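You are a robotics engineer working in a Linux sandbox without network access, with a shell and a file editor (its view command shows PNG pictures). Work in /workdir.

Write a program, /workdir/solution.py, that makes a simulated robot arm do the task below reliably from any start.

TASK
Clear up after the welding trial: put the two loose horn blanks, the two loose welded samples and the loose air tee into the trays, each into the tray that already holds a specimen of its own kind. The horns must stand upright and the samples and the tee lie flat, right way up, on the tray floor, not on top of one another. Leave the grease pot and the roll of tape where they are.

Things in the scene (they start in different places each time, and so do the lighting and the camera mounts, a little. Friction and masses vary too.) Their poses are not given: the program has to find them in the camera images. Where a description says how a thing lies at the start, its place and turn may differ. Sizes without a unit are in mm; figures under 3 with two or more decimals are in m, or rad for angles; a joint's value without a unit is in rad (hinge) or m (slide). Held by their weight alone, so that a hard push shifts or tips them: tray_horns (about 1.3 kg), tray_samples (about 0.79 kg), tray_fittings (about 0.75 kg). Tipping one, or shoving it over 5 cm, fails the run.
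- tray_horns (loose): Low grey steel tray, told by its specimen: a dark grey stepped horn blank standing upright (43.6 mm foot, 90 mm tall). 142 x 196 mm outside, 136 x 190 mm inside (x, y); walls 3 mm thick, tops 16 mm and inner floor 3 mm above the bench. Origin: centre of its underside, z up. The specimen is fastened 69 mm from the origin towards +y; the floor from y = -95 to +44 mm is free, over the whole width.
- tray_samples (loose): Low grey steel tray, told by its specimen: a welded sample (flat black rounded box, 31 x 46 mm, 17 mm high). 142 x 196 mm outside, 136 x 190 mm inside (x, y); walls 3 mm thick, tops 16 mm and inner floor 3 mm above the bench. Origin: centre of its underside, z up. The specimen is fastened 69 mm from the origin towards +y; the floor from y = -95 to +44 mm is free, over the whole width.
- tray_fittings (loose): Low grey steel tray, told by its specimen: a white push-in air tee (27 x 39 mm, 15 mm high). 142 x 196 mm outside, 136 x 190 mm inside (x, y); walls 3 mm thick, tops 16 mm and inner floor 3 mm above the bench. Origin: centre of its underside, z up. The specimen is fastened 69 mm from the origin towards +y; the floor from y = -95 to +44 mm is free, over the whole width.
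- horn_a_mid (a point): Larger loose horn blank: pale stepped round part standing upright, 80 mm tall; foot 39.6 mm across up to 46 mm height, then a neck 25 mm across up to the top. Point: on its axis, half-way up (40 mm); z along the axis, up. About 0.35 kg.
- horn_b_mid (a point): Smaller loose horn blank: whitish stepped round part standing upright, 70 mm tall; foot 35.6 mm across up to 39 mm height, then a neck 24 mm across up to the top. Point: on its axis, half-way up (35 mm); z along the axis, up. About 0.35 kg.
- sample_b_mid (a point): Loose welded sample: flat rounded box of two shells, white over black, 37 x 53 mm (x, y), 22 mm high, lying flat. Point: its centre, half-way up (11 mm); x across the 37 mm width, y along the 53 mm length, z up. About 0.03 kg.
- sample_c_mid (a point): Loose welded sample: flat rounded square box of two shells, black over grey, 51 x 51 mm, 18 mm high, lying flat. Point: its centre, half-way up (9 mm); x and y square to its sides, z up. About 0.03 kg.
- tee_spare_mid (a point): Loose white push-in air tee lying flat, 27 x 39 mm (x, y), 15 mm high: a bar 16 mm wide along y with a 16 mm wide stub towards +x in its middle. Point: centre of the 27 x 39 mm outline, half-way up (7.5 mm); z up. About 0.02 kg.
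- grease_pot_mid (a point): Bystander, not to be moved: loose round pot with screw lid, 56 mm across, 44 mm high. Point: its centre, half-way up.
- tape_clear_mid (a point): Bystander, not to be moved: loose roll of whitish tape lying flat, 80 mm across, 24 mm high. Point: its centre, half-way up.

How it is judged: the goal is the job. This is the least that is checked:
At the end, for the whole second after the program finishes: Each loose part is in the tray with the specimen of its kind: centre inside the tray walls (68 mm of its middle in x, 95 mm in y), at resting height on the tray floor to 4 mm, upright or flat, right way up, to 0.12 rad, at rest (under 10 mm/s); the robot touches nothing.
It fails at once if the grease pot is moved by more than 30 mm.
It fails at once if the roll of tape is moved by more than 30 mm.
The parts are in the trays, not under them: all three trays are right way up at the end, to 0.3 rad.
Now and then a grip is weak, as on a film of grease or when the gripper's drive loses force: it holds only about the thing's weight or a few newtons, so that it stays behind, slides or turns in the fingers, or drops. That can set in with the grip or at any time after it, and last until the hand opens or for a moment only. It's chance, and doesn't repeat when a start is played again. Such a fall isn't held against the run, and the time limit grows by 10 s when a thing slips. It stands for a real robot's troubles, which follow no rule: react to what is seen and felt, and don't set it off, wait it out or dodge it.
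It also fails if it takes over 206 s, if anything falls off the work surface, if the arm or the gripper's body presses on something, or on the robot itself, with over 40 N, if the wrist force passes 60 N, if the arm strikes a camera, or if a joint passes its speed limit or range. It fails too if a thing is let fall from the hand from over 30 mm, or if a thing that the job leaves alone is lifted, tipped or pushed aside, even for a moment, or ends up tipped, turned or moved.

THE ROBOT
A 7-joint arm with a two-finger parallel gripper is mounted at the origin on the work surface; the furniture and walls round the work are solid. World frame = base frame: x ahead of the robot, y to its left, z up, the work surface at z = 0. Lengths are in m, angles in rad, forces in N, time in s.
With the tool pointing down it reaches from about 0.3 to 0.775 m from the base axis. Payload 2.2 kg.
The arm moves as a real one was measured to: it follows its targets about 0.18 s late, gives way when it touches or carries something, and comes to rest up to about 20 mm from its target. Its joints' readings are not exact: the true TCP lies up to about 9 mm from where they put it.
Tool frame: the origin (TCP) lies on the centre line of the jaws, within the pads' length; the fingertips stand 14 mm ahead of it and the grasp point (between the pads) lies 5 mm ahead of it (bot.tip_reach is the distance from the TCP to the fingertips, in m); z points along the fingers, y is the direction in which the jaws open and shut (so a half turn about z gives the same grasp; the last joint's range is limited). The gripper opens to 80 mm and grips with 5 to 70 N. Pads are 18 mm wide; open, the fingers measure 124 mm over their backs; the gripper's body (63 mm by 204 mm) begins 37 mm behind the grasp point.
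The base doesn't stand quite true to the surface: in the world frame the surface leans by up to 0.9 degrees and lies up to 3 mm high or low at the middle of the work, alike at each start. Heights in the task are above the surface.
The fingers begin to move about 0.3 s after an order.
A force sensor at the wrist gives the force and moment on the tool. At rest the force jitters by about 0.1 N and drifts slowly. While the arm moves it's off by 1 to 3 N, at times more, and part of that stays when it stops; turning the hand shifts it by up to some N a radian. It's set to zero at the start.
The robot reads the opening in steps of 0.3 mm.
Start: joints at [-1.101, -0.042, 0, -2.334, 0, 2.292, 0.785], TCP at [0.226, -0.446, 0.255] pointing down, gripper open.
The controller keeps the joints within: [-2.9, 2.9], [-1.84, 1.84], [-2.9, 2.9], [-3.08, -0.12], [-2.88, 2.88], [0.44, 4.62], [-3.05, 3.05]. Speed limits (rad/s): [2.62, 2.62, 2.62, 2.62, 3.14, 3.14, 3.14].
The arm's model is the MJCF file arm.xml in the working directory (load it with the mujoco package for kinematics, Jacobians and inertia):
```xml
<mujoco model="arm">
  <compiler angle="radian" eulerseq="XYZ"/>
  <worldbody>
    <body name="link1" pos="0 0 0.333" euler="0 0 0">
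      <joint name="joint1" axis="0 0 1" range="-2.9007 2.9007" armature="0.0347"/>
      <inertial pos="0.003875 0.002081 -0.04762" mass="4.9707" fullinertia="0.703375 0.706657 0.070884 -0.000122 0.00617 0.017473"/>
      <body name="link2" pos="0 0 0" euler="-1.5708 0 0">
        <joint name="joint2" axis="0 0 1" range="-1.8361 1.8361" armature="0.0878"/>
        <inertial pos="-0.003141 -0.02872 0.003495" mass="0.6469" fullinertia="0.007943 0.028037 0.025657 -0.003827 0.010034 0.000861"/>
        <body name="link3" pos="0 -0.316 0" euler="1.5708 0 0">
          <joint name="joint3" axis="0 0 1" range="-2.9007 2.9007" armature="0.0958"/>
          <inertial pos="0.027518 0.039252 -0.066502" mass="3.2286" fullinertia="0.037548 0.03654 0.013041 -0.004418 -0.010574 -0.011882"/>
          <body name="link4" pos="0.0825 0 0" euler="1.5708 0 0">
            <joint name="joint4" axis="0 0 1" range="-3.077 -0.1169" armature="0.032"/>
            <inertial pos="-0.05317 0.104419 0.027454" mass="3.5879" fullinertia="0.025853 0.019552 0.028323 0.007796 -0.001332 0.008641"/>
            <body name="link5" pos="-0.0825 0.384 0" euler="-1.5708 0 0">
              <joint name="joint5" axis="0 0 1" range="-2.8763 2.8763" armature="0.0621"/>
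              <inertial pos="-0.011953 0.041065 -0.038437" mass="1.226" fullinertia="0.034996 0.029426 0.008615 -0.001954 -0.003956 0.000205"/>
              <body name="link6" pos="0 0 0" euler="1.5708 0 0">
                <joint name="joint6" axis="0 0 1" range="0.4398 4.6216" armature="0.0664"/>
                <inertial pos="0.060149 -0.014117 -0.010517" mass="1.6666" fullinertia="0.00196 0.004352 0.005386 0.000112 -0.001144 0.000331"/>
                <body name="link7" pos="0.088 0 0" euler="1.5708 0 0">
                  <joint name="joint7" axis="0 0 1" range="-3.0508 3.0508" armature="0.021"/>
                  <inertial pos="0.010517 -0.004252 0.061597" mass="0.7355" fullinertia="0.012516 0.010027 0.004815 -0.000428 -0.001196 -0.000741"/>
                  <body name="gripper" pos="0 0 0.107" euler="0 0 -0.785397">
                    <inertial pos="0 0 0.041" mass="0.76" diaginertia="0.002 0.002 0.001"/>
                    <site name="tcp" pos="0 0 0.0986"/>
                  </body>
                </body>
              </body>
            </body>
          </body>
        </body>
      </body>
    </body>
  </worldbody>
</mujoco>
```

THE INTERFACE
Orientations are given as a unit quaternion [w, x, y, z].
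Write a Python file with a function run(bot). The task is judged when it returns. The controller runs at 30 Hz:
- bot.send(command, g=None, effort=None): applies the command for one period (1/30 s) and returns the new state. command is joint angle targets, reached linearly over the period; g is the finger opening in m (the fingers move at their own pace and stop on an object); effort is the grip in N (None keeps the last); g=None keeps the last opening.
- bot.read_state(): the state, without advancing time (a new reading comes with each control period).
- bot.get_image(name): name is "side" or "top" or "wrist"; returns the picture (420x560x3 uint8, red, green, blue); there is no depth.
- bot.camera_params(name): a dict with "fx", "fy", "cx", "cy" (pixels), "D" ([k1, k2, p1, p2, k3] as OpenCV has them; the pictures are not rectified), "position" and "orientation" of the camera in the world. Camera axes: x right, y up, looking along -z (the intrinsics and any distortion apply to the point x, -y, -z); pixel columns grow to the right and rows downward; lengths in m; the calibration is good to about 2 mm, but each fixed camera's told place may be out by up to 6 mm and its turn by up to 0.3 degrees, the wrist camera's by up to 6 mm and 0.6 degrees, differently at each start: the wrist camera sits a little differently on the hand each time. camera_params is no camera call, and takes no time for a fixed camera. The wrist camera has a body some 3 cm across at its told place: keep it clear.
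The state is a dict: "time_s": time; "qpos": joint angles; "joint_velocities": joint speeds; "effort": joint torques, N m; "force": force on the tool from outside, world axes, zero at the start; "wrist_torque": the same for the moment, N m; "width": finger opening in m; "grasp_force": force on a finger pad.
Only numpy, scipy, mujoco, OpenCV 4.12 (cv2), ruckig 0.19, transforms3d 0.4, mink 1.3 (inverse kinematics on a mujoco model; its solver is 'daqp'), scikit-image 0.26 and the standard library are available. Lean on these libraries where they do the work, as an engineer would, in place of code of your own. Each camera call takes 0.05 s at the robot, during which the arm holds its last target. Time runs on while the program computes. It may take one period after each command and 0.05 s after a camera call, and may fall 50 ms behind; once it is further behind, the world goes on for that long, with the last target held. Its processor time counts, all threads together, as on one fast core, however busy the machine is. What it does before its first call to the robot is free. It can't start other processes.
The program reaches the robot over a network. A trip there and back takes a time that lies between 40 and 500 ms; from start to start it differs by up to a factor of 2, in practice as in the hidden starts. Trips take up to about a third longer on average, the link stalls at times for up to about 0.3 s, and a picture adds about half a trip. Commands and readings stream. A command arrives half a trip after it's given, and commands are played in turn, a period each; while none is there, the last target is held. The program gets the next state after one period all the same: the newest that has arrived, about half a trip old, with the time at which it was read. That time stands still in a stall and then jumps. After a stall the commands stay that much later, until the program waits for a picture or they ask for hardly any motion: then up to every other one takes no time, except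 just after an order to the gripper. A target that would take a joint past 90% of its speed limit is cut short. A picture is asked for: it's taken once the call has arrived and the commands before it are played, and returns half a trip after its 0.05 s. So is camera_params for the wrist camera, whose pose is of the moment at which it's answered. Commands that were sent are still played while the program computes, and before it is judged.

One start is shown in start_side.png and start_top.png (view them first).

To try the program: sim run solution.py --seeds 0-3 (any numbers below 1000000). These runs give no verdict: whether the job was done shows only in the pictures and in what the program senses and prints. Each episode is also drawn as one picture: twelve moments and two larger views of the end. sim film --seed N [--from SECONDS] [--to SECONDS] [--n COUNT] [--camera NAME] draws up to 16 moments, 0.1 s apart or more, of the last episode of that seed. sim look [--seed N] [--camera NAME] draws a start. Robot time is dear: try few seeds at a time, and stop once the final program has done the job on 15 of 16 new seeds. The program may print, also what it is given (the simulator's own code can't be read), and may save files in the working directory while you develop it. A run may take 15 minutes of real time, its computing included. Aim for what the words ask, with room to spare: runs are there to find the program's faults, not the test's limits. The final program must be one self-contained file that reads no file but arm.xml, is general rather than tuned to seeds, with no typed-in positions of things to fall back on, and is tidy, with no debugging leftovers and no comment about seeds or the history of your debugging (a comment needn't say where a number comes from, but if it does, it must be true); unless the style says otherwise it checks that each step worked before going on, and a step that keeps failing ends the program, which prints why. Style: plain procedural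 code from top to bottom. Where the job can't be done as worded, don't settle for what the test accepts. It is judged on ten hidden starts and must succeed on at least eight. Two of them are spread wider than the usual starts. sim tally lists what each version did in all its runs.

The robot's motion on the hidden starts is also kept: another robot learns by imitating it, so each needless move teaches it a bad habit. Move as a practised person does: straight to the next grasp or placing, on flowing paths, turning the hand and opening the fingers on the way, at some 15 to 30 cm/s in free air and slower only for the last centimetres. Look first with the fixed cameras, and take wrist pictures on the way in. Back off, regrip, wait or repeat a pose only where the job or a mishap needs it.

View /workdir/start_side.png

View /workdir/start_top.png

```bash
cd /workdir; ls -la; sim --help; sim run --help; sim look --help; sim film --help; nproc; python -c "import matplotlib; print(matplotlib.__version__)"
```

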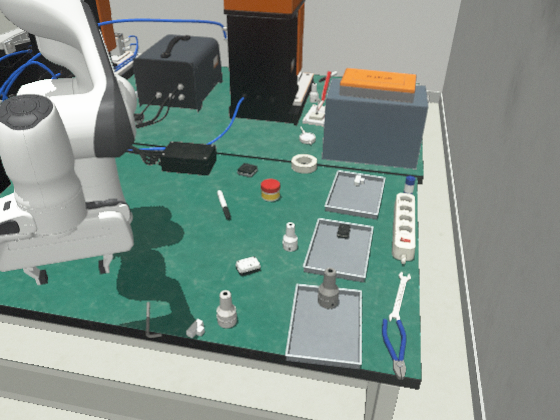

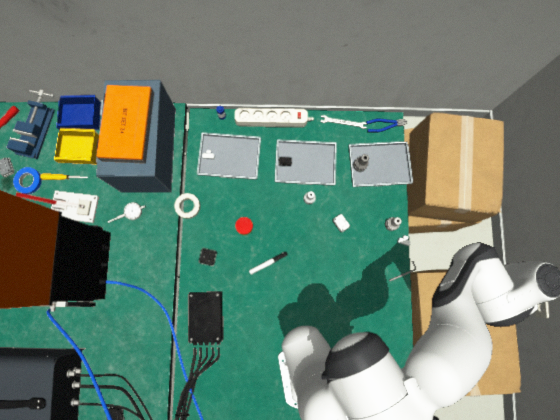

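```text
total 740
drwxr-xr-x  3 agent agent   4096 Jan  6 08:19 .
drwxr-xr-x 23 root  root    4096 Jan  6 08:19 ..
-rw-r--r--  1 agent agent   2541 Jan  1  1970 arm.xml
drwxr-xr-x  2 agent agent   4096 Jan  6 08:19 pics
-rw-r--r--  1 agent agent 364706 Jan  1  1970 start_side.png
-rw-r--r--  1 agent agent 372450 Jan  1  1970 start_top.png
usage: sim [-h] {run,look,film,tally} ...

positional arguments:
  {run,look,film,tally}

options:
  -h, --help            show this help message and exit
usage: sim run [-h] [--seeds SEEDS] [--film] program

positional arguments:
  program

options:
  -h, --help     show this help message and exit
  --seeds SEEDS
  --film
usage: sim look [-h] [--seed SEED] [--camera CAMERA]

options:
  -h, --help       show this help message and exit
  --seed SEED
  --camera CAMERA
usage: sim film [-h] [--seed SEED] [--from START] [--to STOP] [--n N]
                [--camera CAMERA]

options:
  -h, --help       show this help message and exit
  --seed SEED
  --from START
  --to STOP
  --n N
  --camera CAMERA
4
Traceback (most recent call last):
  File "<string>", line 1, in <module>
    import matplotlib; print(matplotlib.__version__)
    ^^^^^^^^^^^^^^^^^
ModuleNotFoundError: No module named 'matplotlib'
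```

```bash
cd /workdir; for s in 0 1 2 3; do sim look --seed $s; done; sim look --seed 0 --camera wrist; ls pics; sim tally
```

```text
picture: /workdir/pics/look_1.png
picture: /workdir/pics/look_2.png
picture: /workdir/pics/look_3.png
picture: /workdir/pics/look_4.png
picture: /workdir/pics/look_5.png
look_1.png
look_2.png
look_3.png
look_4.png
look_5.png
no runs yet
```

```bash
cd /workdir; python -c "
import cv2
for i in range(1,6): print(cv2.imread(f'pics/look_{i}.png').shape)"
```

View /workdir/pics/look_1.png

View /workdir/pics/look_5.png

```text
(420, 560, 3)
(420, 560, 3)
(420, 560, 3)
(420, 560, 3)
(420, 560, 3)
```

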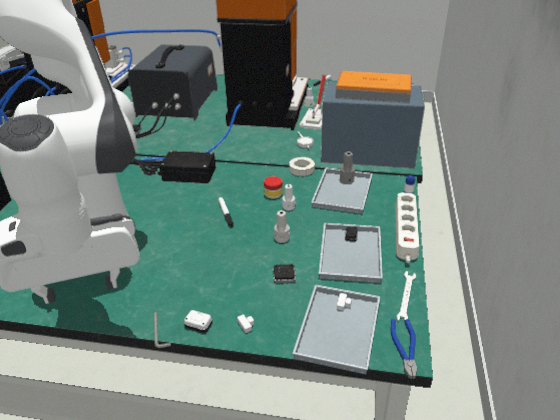

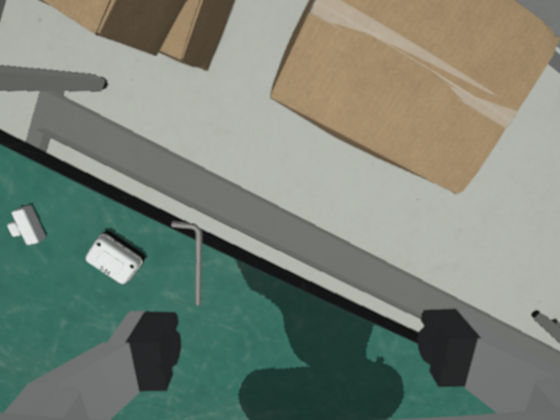

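```bash
cd /workdir; mkdir -p dev data; for s in 0 1 2 3 4 5 6 7 8 9 10 11; do p=$(sim look --seed $s --camera top | cut -d' ' -f2); cp $p data/look_top_$s.png;  p=$(sim look --seed $s --camera side | cut -d' ' -f2); cp $p data/look_side_$s.png; done
python -c "
import cv2,numpy as np
ims=[cv2.resize(cv2.imread(f'data/look_top_{i}.png')[80:320,150:450],None,fx=1.6,fy=1.6,interpolation=cv2.INTER_CUBIC) for i in range(12)]
cv2.imwrite('dev/m.png',np.vstack([np.hstack(ims[i:i+4]) for i in (0,4,8)]))
ims=[cv2.resize(cv2.imread(f'data/look_side_{i}.png')[130:400,120:440],None,fx=1.5,fy=1.5,interpolation=cv2.INTER_CUBIC) for i in range(12)]
cv2.imwrite('dev/m2.png',np.vstack([np.hstack(ims[i:i+4]) for i in (0,4,8)]))"
cat > dev/cap.py <<'E'
import pickle,time,os,glob
import numpy as np
def run(bot):
    d={}
    d['s']=bot.read_state(); print(d['s'], bot.tip_reach, [a for a in dir(bot) if a[0]!='_'])
    for n in ('top','side','wrist'):
        d[n]=bot.get_image(n); print(bot.read_state()['time_s']); d[n+'_p']=bot.camera_params(n); print(n,d[n+'_p'],bot.read_state()['time_s'])
    k=len(glob.glob('/workdir/data/cap_*'))
    pickle.dump(d,open(f'/workdir/data/cap_{k}.pkl','wb'))
E
sim run dev/cap.py --seeds 0
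```

View /workdir/dev/m.png

View /workdir/dev/m2.png

```text
seed 0: ran (2.13 s)
  peaks (forces smoothed over 0.04 s; joint_speed as a share of its limit): {'wrist_N': 0.04, 'joint_speed': 0.0}
  printed:
    {'time_s': 0.0, 'qpos': array([-1.10110275e+00, -4.08250756e-02,  1.05187025e-04, -2.33624246e+00,
           -8.49514474e-08,  2.29259083e+00,  7.85405023e-01]), 'joint_velocities': array([-6.13839746e-04,  3.04902011e-04, -8.18967556e-04, -1.73588866e-04,
            1.69517099e-04,  9.52112323e-04, -7.73321000e-05]), 'effort': array([  0.12461985, -27.04737765,   0.09769738,  21.08359204,
             0.47093404,   2.35941897,   0.03971343]), 'force': array([0., 0., 0.]), 'wrist_torque': array([-0.00151885, -0.00098245, -0.0022846 ]), 'grasp_force': 0.0, 'width': 0.08064} 0.0136 ['IKError', 'camera_params', 'get_image', 'read_state', 'send', 'tip_reach']
    0.1667
    top {'fx': 421.67481931112786, 'fy': 421.67481931112786, 'cx': 272.8869879394049, 'cy': 206.00265681966593, 'D': array([-0.05576991,  0.        ,  0.        ,  0.        ,  0.        ]), 'position': array([0.23778323, 0.11909464, 1.35107126]), 'orientation': array([ 0.7051677 ,  0.06353894, -0.06603186, -0.70309396])} 0.1667
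    0.4083
    side {'fx': 502.39063213622455, 'fy': 502.39063213622455, 'cx': 282.1106703440494, 'cy': 210.04370083894796, 'D': array([0.00816959, 0.        , 0.        , 0.        , 0.        ]), 'position': array([ 0.66230831, -0.96644833,  0.79996997]), 'orientation': array([0.88190645, 0.46302653, 0.05131988, 0.07220606])} 0.4083
    0.6417
    wrist {'fx': 328.849172278245, 'fy': 328.849172278245, 'cx': 278.7460888466029, 'cy': 211.52108894379813, 'D': array([-0.06529953,  0.        ,  0.        ,  0.        ,  0.        ]), 'position': array([ 0.26103689, -0.5038047 ,  0.33156728]), 'orientation': array([-0.22917944,  0.03691386, -0.1556478 ,  0.96014994])} 0.7667
1 run
```

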